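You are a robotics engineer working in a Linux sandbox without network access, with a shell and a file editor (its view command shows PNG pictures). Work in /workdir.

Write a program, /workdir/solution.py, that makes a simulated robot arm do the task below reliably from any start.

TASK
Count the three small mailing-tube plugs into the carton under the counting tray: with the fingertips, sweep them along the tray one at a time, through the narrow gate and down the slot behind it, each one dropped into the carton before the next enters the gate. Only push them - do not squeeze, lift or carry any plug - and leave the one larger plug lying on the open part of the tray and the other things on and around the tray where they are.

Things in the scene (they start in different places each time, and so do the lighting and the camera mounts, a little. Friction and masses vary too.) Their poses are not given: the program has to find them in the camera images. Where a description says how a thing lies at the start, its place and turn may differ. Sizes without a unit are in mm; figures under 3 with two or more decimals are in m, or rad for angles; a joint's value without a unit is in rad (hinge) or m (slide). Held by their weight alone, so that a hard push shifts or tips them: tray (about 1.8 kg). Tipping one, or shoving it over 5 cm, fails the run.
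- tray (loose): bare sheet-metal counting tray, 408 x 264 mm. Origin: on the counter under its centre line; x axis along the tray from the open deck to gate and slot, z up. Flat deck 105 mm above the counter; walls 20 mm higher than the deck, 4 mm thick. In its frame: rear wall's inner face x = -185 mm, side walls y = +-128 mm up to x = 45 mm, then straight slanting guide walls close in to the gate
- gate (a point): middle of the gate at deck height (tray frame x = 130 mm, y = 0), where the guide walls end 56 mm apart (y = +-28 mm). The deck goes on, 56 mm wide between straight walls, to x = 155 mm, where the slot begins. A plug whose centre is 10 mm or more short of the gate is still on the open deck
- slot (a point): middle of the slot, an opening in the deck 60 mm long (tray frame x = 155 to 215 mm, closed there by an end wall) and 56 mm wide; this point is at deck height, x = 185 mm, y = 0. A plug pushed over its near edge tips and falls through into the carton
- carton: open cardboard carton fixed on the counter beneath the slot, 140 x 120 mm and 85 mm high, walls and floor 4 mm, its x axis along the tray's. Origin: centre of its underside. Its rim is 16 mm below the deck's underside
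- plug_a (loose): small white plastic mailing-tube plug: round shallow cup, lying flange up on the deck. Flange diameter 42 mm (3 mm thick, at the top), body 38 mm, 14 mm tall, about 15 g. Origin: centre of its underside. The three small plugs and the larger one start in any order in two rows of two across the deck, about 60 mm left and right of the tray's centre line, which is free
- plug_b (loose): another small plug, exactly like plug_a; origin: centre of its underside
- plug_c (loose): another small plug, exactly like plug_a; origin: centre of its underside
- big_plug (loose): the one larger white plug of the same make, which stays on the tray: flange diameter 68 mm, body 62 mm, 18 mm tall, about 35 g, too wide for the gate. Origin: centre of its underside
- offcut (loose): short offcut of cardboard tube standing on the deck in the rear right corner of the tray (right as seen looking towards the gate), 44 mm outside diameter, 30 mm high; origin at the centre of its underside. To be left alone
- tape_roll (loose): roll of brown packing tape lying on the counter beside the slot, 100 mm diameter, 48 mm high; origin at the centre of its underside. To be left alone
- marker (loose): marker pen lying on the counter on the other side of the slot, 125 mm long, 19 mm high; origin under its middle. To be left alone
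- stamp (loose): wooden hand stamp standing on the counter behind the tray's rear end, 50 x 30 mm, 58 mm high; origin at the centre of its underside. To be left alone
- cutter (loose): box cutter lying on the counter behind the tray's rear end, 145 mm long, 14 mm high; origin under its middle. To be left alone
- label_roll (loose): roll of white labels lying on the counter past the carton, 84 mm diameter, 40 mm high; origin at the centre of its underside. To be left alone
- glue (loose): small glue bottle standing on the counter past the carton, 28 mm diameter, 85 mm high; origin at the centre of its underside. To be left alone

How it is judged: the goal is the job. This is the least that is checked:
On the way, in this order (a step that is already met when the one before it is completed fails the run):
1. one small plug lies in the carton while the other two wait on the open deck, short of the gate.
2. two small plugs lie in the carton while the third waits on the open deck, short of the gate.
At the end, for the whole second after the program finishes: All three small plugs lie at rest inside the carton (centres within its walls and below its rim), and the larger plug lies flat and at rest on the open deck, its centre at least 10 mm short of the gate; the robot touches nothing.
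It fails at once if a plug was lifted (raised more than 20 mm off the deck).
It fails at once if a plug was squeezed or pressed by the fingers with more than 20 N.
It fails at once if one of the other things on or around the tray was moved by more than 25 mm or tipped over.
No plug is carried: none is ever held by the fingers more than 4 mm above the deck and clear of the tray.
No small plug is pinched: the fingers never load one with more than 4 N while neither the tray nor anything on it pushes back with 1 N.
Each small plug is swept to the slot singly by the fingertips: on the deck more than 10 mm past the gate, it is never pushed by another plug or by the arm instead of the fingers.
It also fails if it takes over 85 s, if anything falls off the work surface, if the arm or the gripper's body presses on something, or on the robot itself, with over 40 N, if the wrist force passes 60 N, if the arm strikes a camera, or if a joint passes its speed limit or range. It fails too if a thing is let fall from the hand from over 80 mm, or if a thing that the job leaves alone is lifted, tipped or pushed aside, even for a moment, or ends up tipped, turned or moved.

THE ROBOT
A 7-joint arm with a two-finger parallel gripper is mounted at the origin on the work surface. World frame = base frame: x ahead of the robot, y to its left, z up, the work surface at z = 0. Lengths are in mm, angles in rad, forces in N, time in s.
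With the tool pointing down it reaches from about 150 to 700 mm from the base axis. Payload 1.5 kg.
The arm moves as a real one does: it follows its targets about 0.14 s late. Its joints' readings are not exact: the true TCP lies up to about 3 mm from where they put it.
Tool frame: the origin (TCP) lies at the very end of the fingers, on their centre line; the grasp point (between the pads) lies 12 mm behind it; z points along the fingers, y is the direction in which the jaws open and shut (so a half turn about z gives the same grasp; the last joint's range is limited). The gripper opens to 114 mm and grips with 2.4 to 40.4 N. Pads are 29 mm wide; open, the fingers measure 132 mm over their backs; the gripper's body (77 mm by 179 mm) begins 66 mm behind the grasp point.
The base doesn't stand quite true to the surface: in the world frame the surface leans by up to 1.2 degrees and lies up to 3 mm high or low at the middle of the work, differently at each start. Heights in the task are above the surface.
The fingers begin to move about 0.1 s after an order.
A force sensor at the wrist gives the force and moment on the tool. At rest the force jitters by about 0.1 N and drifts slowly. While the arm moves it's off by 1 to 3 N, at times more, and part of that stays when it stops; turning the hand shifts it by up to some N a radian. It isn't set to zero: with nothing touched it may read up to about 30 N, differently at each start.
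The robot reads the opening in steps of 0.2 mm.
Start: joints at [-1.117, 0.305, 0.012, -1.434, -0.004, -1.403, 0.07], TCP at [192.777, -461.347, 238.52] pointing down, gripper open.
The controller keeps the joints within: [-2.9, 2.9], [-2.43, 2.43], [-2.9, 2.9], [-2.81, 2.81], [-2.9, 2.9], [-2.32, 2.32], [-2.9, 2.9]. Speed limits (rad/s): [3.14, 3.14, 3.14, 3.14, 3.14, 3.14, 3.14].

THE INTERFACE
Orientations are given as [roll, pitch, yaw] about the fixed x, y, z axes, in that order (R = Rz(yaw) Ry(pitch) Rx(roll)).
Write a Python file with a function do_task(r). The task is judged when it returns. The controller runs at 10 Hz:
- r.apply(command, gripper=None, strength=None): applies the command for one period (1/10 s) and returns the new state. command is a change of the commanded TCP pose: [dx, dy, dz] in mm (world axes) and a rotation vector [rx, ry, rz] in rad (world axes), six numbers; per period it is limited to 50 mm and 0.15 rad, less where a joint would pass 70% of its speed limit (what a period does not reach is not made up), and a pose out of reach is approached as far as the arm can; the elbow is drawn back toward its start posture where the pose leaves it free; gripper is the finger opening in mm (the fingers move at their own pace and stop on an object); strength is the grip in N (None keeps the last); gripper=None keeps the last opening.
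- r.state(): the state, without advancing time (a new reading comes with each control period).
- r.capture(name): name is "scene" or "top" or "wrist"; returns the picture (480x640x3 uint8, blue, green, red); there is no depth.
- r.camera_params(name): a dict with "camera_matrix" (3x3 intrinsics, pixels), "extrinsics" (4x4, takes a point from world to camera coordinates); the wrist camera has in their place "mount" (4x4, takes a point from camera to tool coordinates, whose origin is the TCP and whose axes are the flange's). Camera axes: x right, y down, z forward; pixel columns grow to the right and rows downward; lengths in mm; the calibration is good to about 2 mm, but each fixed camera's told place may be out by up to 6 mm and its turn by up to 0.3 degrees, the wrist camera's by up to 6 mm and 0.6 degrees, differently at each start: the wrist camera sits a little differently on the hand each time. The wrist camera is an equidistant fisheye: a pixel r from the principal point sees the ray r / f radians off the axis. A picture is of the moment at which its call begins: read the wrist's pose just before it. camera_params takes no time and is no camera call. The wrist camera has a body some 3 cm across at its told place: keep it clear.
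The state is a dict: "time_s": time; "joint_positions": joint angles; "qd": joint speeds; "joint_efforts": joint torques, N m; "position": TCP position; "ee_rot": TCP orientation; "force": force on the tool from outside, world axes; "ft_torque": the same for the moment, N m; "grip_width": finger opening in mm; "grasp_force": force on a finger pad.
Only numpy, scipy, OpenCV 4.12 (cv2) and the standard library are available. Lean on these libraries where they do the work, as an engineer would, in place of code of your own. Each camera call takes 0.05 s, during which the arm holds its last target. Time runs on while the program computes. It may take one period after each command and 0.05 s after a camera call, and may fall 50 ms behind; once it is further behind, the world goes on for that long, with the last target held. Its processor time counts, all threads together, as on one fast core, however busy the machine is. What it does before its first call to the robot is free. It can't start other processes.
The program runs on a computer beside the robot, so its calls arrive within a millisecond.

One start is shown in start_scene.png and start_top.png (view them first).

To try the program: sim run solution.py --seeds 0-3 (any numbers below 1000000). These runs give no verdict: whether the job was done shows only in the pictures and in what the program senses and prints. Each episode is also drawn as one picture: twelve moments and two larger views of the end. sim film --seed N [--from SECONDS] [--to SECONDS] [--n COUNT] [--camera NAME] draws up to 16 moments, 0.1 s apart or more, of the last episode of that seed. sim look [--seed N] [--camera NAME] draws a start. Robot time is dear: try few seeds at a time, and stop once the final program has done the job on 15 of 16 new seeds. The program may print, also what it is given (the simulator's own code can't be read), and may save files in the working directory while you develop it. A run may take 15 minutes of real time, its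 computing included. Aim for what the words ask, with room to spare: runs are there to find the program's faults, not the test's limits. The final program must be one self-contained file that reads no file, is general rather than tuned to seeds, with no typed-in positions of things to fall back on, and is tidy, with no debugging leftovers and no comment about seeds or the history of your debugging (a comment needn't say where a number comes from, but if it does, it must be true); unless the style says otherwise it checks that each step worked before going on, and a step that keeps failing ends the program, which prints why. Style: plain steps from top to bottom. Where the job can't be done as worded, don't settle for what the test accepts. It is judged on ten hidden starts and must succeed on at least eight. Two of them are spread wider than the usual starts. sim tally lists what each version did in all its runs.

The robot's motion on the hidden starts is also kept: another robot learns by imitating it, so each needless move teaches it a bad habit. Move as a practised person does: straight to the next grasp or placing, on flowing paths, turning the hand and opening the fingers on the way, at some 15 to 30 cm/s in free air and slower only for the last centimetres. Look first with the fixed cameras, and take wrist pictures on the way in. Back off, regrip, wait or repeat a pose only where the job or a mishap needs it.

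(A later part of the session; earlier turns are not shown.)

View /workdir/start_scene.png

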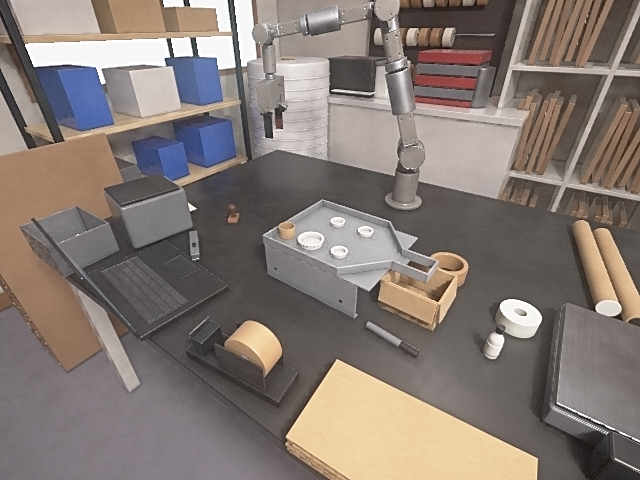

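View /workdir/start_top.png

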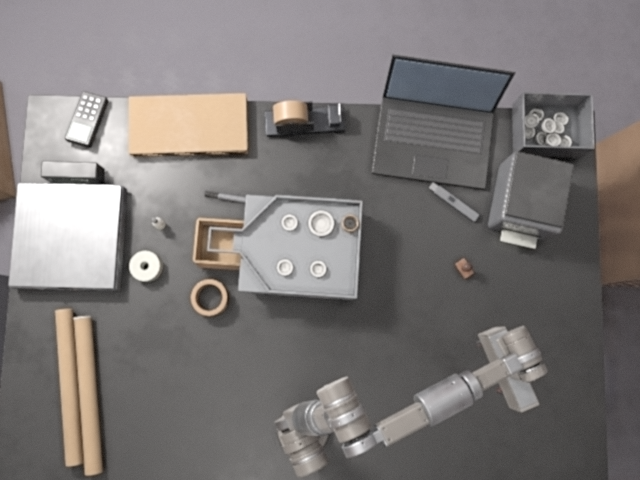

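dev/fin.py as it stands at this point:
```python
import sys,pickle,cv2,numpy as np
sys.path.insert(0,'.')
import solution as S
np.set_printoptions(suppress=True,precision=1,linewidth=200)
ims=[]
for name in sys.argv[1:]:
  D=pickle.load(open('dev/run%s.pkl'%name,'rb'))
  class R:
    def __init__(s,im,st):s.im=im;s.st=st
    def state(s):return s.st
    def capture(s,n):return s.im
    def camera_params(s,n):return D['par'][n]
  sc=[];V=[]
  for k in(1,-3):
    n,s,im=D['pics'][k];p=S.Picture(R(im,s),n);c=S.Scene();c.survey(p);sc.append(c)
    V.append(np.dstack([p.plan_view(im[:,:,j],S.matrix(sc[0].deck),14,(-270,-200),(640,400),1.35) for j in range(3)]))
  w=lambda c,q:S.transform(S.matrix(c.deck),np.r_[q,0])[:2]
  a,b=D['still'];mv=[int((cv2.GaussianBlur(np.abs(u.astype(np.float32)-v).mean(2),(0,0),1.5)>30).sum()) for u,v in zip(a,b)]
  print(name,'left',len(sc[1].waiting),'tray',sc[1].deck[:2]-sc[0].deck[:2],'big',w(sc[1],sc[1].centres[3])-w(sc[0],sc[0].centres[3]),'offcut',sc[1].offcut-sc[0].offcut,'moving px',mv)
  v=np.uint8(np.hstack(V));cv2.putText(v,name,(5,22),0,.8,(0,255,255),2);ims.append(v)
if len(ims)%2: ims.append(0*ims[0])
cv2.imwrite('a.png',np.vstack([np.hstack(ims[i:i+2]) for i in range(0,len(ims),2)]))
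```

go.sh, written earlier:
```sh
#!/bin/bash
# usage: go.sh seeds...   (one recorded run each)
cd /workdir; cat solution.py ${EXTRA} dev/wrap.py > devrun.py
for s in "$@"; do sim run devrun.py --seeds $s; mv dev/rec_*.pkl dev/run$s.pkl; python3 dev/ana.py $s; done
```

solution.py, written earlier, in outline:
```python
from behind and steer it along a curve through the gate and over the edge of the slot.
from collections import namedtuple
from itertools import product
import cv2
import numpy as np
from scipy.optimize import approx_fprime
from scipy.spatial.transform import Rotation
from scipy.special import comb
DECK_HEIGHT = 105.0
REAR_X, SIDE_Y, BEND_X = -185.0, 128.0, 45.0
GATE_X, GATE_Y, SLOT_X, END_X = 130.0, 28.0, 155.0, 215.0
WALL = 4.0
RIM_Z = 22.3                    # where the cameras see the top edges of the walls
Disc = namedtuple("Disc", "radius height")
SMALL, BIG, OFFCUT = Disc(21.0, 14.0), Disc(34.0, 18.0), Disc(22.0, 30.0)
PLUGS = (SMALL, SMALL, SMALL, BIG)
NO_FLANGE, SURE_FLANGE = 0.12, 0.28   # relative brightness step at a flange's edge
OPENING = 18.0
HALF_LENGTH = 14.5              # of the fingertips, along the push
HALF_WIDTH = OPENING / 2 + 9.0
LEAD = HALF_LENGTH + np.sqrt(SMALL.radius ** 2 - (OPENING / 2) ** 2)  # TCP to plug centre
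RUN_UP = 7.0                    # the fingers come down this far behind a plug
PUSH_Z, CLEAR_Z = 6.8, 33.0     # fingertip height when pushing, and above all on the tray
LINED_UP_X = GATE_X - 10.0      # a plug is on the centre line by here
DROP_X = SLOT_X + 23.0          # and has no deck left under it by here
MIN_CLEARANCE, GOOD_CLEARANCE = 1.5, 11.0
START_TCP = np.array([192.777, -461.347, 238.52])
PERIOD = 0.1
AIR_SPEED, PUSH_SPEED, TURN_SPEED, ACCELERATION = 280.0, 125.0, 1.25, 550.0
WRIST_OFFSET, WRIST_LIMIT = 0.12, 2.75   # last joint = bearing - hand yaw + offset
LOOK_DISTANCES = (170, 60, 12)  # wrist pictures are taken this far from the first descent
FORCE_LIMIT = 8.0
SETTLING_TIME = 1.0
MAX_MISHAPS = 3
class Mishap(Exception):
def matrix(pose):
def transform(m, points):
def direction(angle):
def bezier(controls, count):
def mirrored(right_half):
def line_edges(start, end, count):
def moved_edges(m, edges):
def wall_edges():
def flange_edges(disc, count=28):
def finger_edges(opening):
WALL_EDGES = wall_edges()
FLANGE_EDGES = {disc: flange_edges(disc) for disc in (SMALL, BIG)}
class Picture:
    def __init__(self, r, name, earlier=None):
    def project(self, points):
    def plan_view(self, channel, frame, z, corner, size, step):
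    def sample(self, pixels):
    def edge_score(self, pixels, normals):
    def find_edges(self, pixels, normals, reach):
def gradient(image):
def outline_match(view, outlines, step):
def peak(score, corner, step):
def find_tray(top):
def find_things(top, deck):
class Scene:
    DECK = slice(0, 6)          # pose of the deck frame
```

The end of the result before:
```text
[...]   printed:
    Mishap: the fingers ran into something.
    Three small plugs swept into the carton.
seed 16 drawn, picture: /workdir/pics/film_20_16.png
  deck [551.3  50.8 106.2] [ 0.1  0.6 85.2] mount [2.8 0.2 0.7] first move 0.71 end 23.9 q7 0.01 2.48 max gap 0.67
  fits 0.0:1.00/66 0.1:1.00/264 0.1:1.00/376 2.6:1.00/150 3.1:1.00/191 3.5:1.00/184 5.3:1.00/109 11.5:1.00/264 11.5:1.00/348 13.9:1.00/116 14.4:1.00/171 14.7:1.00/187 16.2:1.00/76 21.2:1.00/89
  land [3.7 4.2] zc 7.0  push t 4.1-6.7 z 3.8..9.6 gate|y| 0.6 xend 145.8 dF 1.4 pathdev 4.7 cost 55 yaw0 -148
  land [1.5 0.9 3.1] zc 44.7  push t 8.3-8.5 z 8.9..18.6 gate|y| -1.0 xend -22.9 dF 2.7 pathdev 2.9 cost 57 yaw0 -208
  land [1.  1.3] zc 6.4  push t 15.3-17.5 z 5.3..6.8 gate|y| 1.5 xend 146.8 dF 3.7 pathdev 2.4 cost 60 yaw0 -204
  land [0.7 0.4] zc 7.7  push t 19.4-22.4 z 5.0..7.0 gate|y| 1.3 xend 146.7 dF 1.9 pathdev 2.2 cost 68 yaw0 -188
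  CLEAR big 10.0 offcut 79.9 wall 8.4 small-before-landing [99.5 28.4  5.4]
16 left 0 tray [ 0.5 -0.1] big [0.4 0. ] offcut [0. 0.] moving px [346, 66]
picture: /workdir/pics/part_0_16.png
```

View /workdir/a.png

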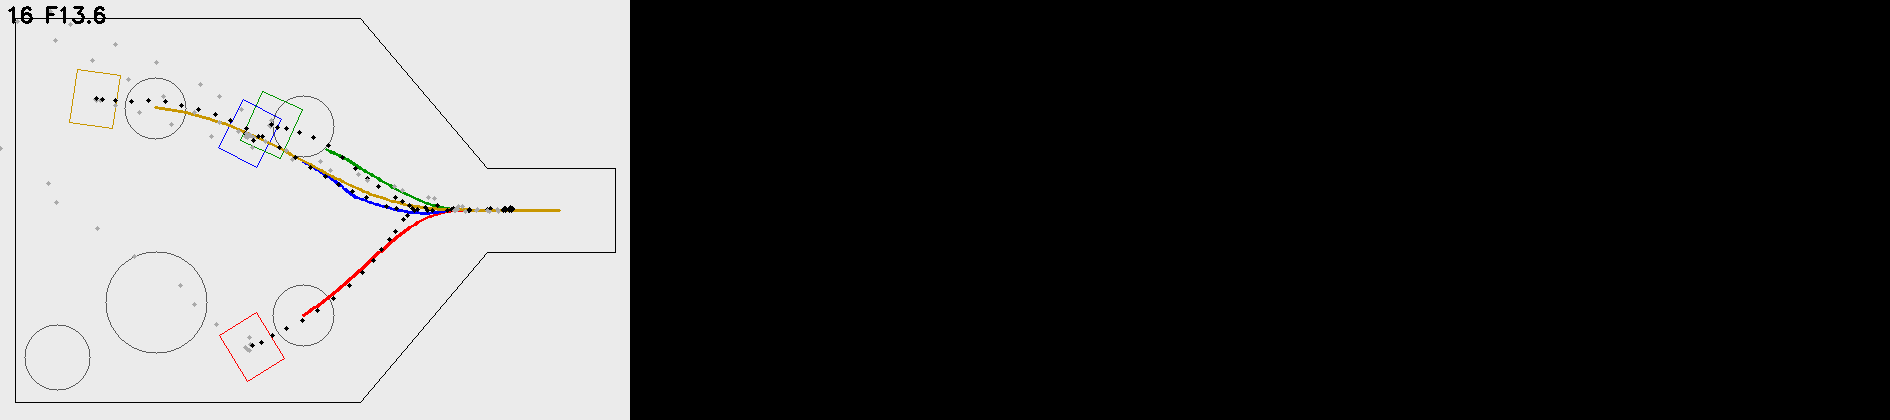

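```bash
cd /workdir; sim film --seed 15 --from 16.0 --to 18.2 --n 12 --camera wrist; cp pics/part_*_15.png w.png; md5sum solution.py; dev/go.sh 101 102 103 104 | grep -v -e '^1 run' -e drawn -e 'deck drift' -e printed; python3 dev/fin.py 101 102 103 104
```

View /workdir/w.png

View /workdir/a.png

```text
picture: /workdir/pics/part_1_15.png
7aac4629e0f83ceefe349d352b51737f  solution.py
seed 101: ran (23.51 s, 0.61 s of it while the program computed)
  peaks (forces smoothed over 0.04 s; joint_speed as a share of its limit): {'wrist_N': 1.48, 'joint_speed': 0.38}
    Three small plugs swept into the carton.
  deck [529.3 120.  101.7] [ -0.7   0.7 103. ] mount [ 2.1 -1.1 -0.7] first move 0.75 end 18.5 q7 0.07 2.32 max gap 0.15
  fits 0.0:1.00/66 0.1:1.00/264 0.1:1.00/376 2.9:1.00/156 3.3:1.00/214 3.6:1.00/195 5.5:1.00/106 10.4:1.00/123 15.8:1.00/104
  land [5.1 2.4] zc 7.1  push t 4.3-6.8 z 3.3..8.1 gate|y| 1.3 xend 147.4 dF 2.1 pathdev 3.4 cost 60 yaw0 -148
  land [2.5 1.8] zc 5.2  push t 8.7-11.6 z 2.5..7.0 gate|y| 1.0 xend 146.5 dF 1.7 pathdev 3.1 cost 94 yaw0 -136
  land [0.6 0.3] zc 7.4  push t 13.5-17.0 z 4.7..7.0 gate|y| 0.5 xend 146.4 dF 2.6 pathdev 2.3 cost 113 yaw0 -216
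  CLEAR big 14.3 offcut 9.0 wall 7.6 small-before-landing [6.5 4.6 4.2]
seed 102: ran (23.23 s, 0.73 s of it while the program computed)
  peaks (forces smoothed over 0.04 s; joint_speed as a share of its limit): {'wrist_N': 2.65, 'joint_speed': 0.43}
    Three small plugs swept into the carton.
  deck [496.3  84.  103.7] [-0.1 -0.3 83.4] mount [-2.2  0.7 -7.3] first move 0.77 end 18.3 q7 -0.99 2.19 max gap 0.26
  fits 0.0:1.00/66 0.1:1.00/264 0.1:1.00/376 2.7:1.00/132 3.2:1.00/175 3.6:1.00/182 5.4:1.00/114 10.6:1.00/130 15.5:1.00/89
  land [2.1 0.3] zc 6.9  push t 4.2-6.8 z 2.9..7.6 gate|y| 1.3 xend 144.3 dF 1.5 pathdev 4.9 cost 55 yaw0 -144
  land [0.9 1.2] zc 7.7  push t 8.7-11.8 z 3.2..8.3 gate|y| 1.0 xend 143.9 dF 1.5 pathdev 2.7 cost 80 yaw0 -188
  land [2.8 1.7] zc 6.8  push t 14.4-16.8 z 6.0..7.0 gate|y| 1.3 xend 145.4 dF 1.6 pathdev 2.0 cost 104 yaw0 -48
  CLEAR big 12.9 offcut 7.9 wall 7.9 small-before-landing [5.  4.1 3.6]
seed 103: ran (23.24 s, 0.44 s of it while the program computed)
  peaks (forces smoothed over 0.04 s; joint_speed as a share of its limit): {'wrist_N': 1.96, 'joint_speed': 0.31}
    Three small plugs swept into the carton.
  deck [535.4 -33.4 101.8] [ -0.3   0.1 101.5] mount [ 2.1 -3.3 -2.2] first move 0.59 end 18.3 q7 0.07 2.01 max gap 0.20
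  fits 0.0:1.00/66 0.1:1.00/264 0.1:1.00/376 2.4:1.00/191 2.9:1.00/222 3.2:1.00/190 5.1:1.00/105 10.3:1.00/117 15.6:1.00/100
  land [0.9 0.7] zc 5.9  push t 3.8-6.3 z 3.0..6.4 gate|y| 0.9 xend 146.1 dF 4.0 pathdev 5.2 cost 62 yaw0 -148
  land [1.6 1.3] zc 7.5  push t 8.2-11.4 z 1.4..6.3 gate|y| 0.6 xend 144.9 dF 2.4 pathdev 3.6 cost 89 yaw0 -200
  land [0.6 0.9] zc 7.4  push t 13.4-16.7 z 4.2..6.7 gate|y| 0.6 xend 144.2 dF 1.7 pathdev 2.8 cost 112 yaw0 -220
  CLEAR big 14.1 offcut 11.1 wall 6.2 small-before-landing [5.3 3.5 4.2]
seed 104: ran (22.1 s, 0.8 s of it while the program computed)
  peaks (forces smoothed over 0.04 s; joint_speed as a share of its limit): {'wrist_N': 2.45, 'joint_speed': 0.32}
    Three small plugs swept into the carton.
  deck [570.9  26.  103.3] [ 0.6 -0.2 78. ] mount [ 3.2  1.4 -0.5] first move 0.88 end 17.1 q7 0.07 2.62 max gap 0.21
  fits 0.0:1.00/66 0.1:1.00/264 0.1:1.00/376 2.8:1.00/152 3.3:1.00/182 3.6:1.00/148 5.3:1.00/112 9.6:1.00/79 14.4:1.00/87
  land [1.5 0.9] zc 5.9  push t 4.3-6.8 z 3.1..8.0 gate|y| 1.0 xend 145.2 dF 2.3 pathdev 3.2 cost 68 yaw0 -136
  land [1.5 2. ] zc 8.8  push t 8.3-10.8 z 5.5..6.8 gate|y| 1.4 xend 146.2 dF 2.2 pathdev 1.8 cost 64 yaw0 -212
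  land [1.1 1.7] zc 8.4  push t 12.8-15.7 z 5.3..6.9 gate|y| 1.4 xend 145.1 dF 1.5 pathdev 2.0 cost 67 yaw0 -192
  CLEAR big 10.3 offcut 75.5 wall 7.3 small-before-landing [5.2 2.1 2.5]
101 left 0 tray [0. 0.] big [0.1 0. ] offcut [-2.  0.] moving px [112, 0]
102 left 0 tray [0.1 0.2] big [0.1 0.1] offcut [0. 0.] moving px [1526, 525]
103 left 0 tray [-0.4  0. ] big [-0.3 -0. ] offcut [0. 0.] moving px [241, 50]
104 left 0 tray [ 0.2 -0.1] big [ 0.2 -0. ] offcut [0. 0.] moving px [133, 0]
```

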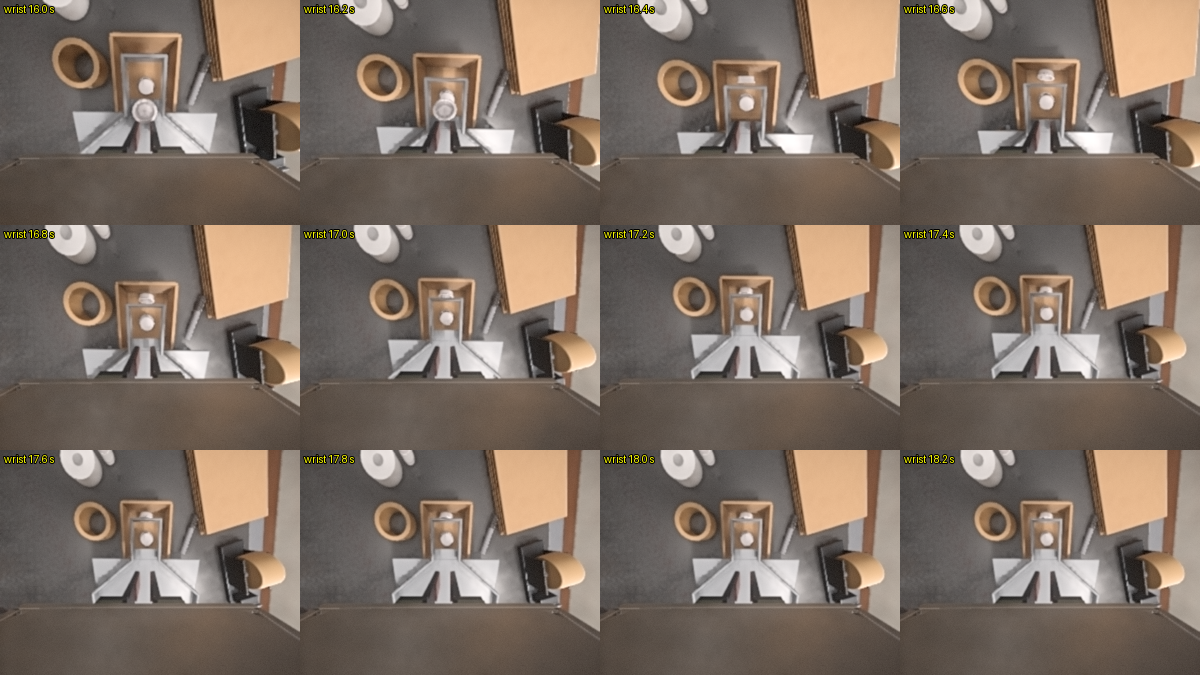

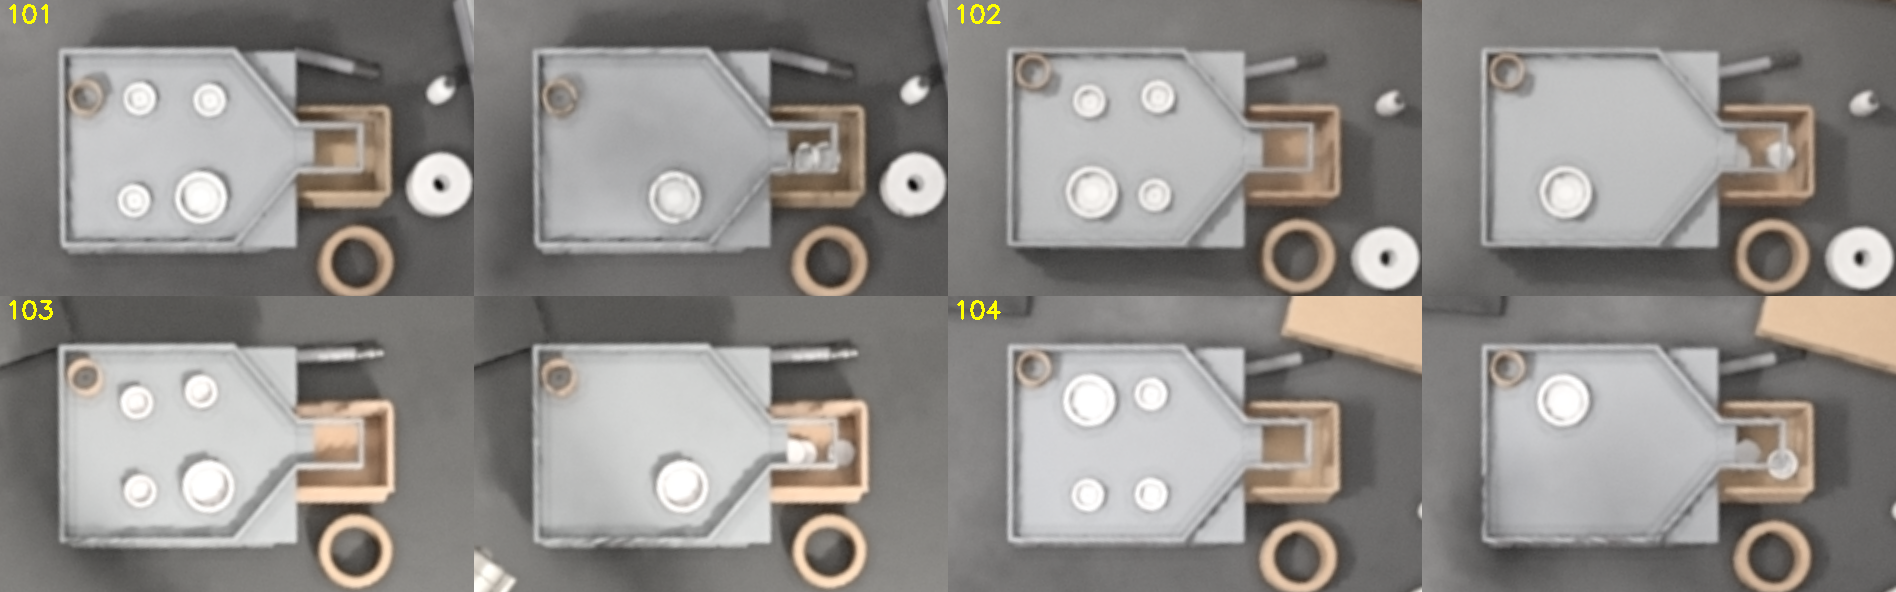

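```bash
cd /workdir; dev/go.sh 105 106 107 108 109 110 | grep -v -e '^1 run' -e drawn -e 'deck drift' -e printed; python3 dev/fin.py 105 106 107 108 109 110
```

View /workdir/a.png

```text
seed 105: ran (6.32 s, 1.12 s of it while the program computed)
  peaks (forces smoothed over 0.04 s; joint_speed as a share of its limit): {'wrist_N': 0.41, 'joint_speed': 0.1}
    Mishap: the top camera cannot make out the tray.
    Mishap: the top camera cannot make out the tray.
    Mishap: the top camera cannot make out the tray.
    Mishap: the top camera cannot make out the tray.
    Giving up: the job keeps failing.
seed 106: ran (21.38 s, 0.38 s of it while the program computed)
  peaks (forces smoothed over 0.04 s; joint_speed as a share of its limit): {'wrist_N': 2.5, 'joint_speed': 0.47}
    Three small plugs swept into the carton.
  deck [533.6  50.7 105.2] [-0.3 -0.4 88.6] mount [-0.5 -1.7 -0.3] first move 0.53 end 16.4 q7 0.07 2.54 max gap 0.21
  fits 0.0:1.00/66 0.1:1.00/264 0.1:1.00/376 2.0:1.00/70 2.5:1.00/124 2.8:1.00/181 4.6:1.00/108 9.6:1.00/120 13.6:1.00/61
  land [1.5 1. ] zc 5.9  push t 3.5-5.9 z 4.8..6.6 gate|y| 1.8 xend 144.6 dF 2.9 pathdev 1.8 cost 69 yaw0 -208
  land [2.  0.6] zc 7.2  push t 7.8-10.8 z 4.7..6.5 gate|y| 2.2 xend 144.7 dF 1.8 pathdev 3.6 cost 68 yaw0 -188
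  land [1.2 2.8] zc 6.8  push t 12.5-14.9 z 2.8..7.5 gate|y| 1.4 xend 144.9 dF 2.1 pathdev 4.2 cost 86 yaw0 -132
  CLEAR big 7.5 offcut 79.1 wall 7.7 small-before-landing [3.8 4.7 3. ]
seed 107: ran (23.25 s, 0.85 s of it while the program computed)
  peaks (forces smoothed over 0.04 s; joint_speed as a share of its limit): {'wrist_N': 3.81, 'joint_speed': 0.33}
    Three small plugs swept into the carton.
  deck [574.3 113.8 102.8] [ 0.4  0.4 97.6] mount [ 0.6 -2.4 -3.7] first move 0.85 end 18.2 q7 0.07 2.40 max gap 0.22
  fits 0.0:1.00/66 0.1:1.00/264 0.1:1.00/376 3.0:1.00/156 3.5:1.00/200 3.8:1.00/192 5.7:1.00/105 9.7:1.00/91 15.5:1.00/90
  land [3.7 4.8] zc 5.6  push t 4.5-7.0 z 2.5..8.8 gate|y| 1.0 xend 145.7 dF 2.1 pathdev 4.7 cost 57 yaw0 -152
  land [2.  0.8] zc 7.1  push t 8.6-10.9 z 5.8..6.8 gate|y| 1.3 xend 147.2 dF 1.8 pathdev 2.7 cost 63 yaw0 -224
  land [1.8 0.8] zc 6.5  push t 12.8-16.7 z 1.2..7.0 gate|y| 1.1 xend 146.0 dF 1.8 pathdev 3.3 cost 178 yaw0 -224
  CLEAR big 10.4 offcut 9.1 wall 8.5 small-before-landing [6.8 4.  4.4]
seed 108: ran (23.03 s, 0.63 s of it while the program computed)
  peaks (forces smoothed over 0.04 s; joint_speed as a share of its limit): {'wrist_N': 2.74, 'joint_speed': 0.35}
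    Three small plugs swept into the carton.
  deck [539.4 -73.1 106.5] [-0.6 -0.5 85.1] mount [ 4.1 -0.5 -5.1] first move 0.72 end 18.1 q7 0.07 2.35 max gap 0.21
  fits 0.0:1.00/66 0.1:1.00/264 0.1:1.00/376 2.2:1.00/168 2.7:1.00/207 3.1:1.00/189 4.9:1.00/109 9.9:1.00/131 15.4:1.00/106
  land [0.8 0.2] zc 5.5  push t 3.7-6.3 z 2.7..8.7 gate|y| 2.0 xend 145.3 dF 2.3 pathdev 3.1 cost 53 yaw0 -148
  land [2.9 1.6] zc 7.6  push t 8.2-11.1 z 2.5..8.0 gate|y| 2.6 xend 144.1 dF 2.5 pathdev 2.7 cost 119 yaw0 -140
  land [0.6 1.2] zc 8.1  push t 13.0-16.6 z 4.7..8.0 gate|y| 2.2 xend 144.9 dF 2.4 pathdev 2.2 cost 129 yaw0 -220
  CLEAR big 16.6 offcut 8.2 wall 7.3 small-before-landing [5.1 3.2 3.7]
seed 109: ran (23.46 s, 0.76 s of it while the program computed)
  peaks (forces smoothed over 0.04 s; joint_speed as a share of its limit): {'wrist_N': 3.87, 'joint_speed': 0.37}
    Three small plugs swept into the carton.
  deck [565.8 -64.5 107.8] [-0.3  1.1 84.5] mount [-1.1 -5.8 -0.9] first move 0.90 end 18.5 q7 0.07 2.42 max gap 0.21
  fits 0.0:1.00/66 0.1:1.00/264 0.1:1.00/376 2.6:1.00/192 3.1:1.00/218 3.5:1.00/180 5.3:1.00/105 10.2:1.00/122 15.8:1.00/97
  land [1.7 5. ] zc 18.4  push t 4.0-6.6 z 2.6..8.2 gate|y| 1.7 xend 147.4 dF 2.2 pathdev 3.6 cost 56 yaw0 -144
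  land [2.9 1.1] zc 4.9  push t 8.5-11.4 z 2.1..7.5 gate|y| 1.1 xend 147.0 dF 2.0 pathdev 3.1 cost 107 yaw0 -136
  land [0.5 0.3] zc 7.4  push t 13.3-17.0 z 4.4..7.3 gate|y| 1.2 xend 147.1 dF 1.3 pathdev 2.6 cost 132 yaw0 -212
  CLEAR big 16.6 offcut 9.5 wall 6.2 small-before-landing [7.7 4.9 3.8]
seed 110: ran (22.46 s, 0.76 s of it while the program computed)
  peaks (forces smoothed over 0.04 s; joint_speed as a share of its limit): {'wrist_N': 3.13, 'joint_speed': 0.45}
    Three small plugs swept into the carton.
  deck [543.8  54.5 105.4] [-0.7 -0.2 90. ] mount [ 3.7 -1.   1. ] first move 0.78 end 17.5 q7 0.07 2.46 max gap 0.23
  fits 0.0:1.00/66 0.1:1.00/264 0.1:1.00/376 2.7:1.00/148 3.2:1.00/197 3.5:1.00/190 5.3:1.00/101 9.5:1.00/82 14.8:1.00/89
  land [1.2 1.9] zc 6.1  push t 4.1-6.7 z 2.6..7.8 gate|y| 1.5 xend 145.8 dF 3.7 pathdev 4.2 cost 51 yaw0 -152
  land [1.  0.7] zc 6.8  push t 8.3-10.8 z 5.4..6.7 gate|y| 1.6 xend 146.8 dF 1.7 pathdev 3.6 cost 66 yaw0 -216
  land [1.7 2.5] zc 6.5  push t 12.8-16.0 z 2.8..7.6 gate|y| 1.3 xend 145.7 dF 1.5 pathdev 2.7 cost 116 yaw0 -120
  CLEAR big 10.1 offcut 9.0 wall 7.9 small-before-landing [6.7 4.5 3.8]
Traceback (most recent call last):
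  File "/workdir/dev/ana.py", line 8, in <module>
    P=S.transform(Ti,np.array([s['position'] for _,s in D['log']]));t=np.array([s['time_s'] for _,s in D['log']]);F=np.array([s['force'] for _,s in D['log']]);Q=np.array([s['joint_positions'] for _,s in D['log']])
  File "/workdir/solution.py", line 66, in transform
    return points @ m[:3, :3].T + m[:3, 3]
           ~~~~~~~^~~~~~~~~~~~~
ValueError: matmul: Input operand 1 has a mismatch in its core dimension 0, with gufunc signature (n?,k),(k,m?)->(n?,m?) (size 3 is different from 0)
Traceback (most recent call last):
  File "/workdir/dev/fin.py", line 15, in <module>
    n,s,im=D['pics'][k];p=S.Picture(R(im,s),n);c=S.Scene();c.survey(p);sc.append(c)
                                                           ~~~~~~~~^^^
  File "/workdir/solution.py", line 385, in survey
    raise Mishap("the top camera cannot make out the tray")
solution.Mishap: the top camera cannot make out the tray
```

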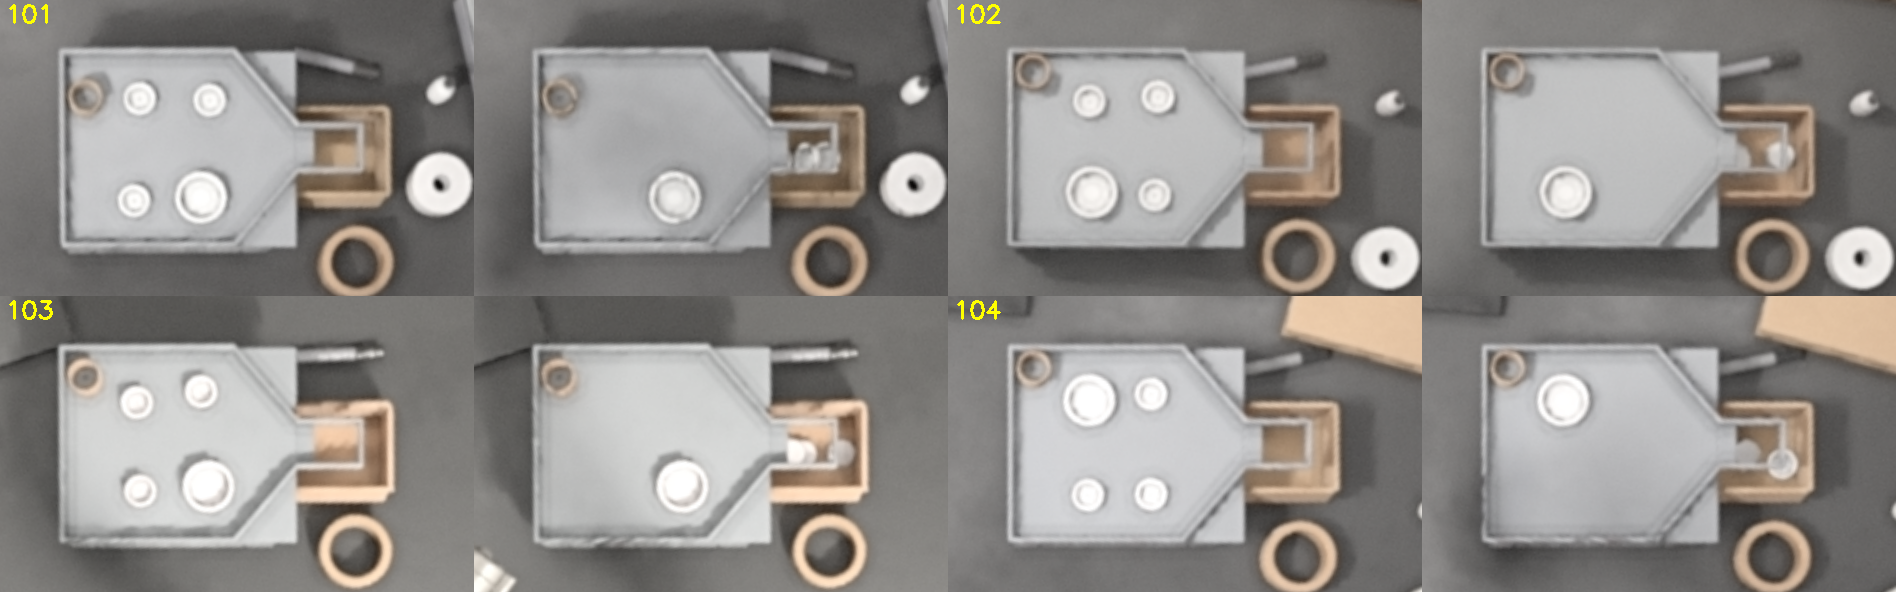

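```bash
cd /workdir; python3 dev/fin.py 106 107 108 109 110; cp a.png w.png; cat > dev/t8.py <<'E'
import sys,pickle,cv2,numpy as np
sys.path.insert(0,'.')
import solution as S
D=pickle.load(open('dev/run105.pkl','rb'))
class R:
    def __init__(s,im,st):s.im=im;s.st=st
    def state(s):return s.st
    def capture(s,n):return s.im
    def camera_params(s,n):return D['par'][n]
n,s,im=D['pics'][1];p=S.Picture(R(im,s),n);d=S.find_tray(p);print(d,np.degrees(d[5]))
v=cv2.resize(im,None,fx=2,fy=2,interpolation=cv2.INTER_CUBIC)
for q in p.project(S.transform(D['par']['top']['extrinsics']@S.matrix(d),S.WALL_EDGES[:,:3])): cv2.circle(v,np.int32(q*2),1,(0,0,255),-1)
cv2.imwrite('a.png',v)
E
python3 dev/t8.py
```

View /workdir/a.png

View /workdir/w.png

```text
106 left 0 tray [0.1 0.1] big [0. 0.] offcut [0. 0.] moving px [14, 0]
107 left 0 tray [-0.4  0.1] big [1.2 0.1] offcut [0. 0.] moving px [71, 0]
108 left 0 tray [-0.1  0. ] big [-0.1 -0. ] offcut [0. 0.] moving px [41, 8]
109 left 0 tray [-0.1 -0. ] big [-0.2  0. ] offcut [0. 0.] moving px [81, 0]
110 left 0 tray [0.1 0.1] big [0.1 0. ] offcut [0. 0.] moving px [53, 0]
[592.  66. 105.   0.   0.   0.] 0.0
```

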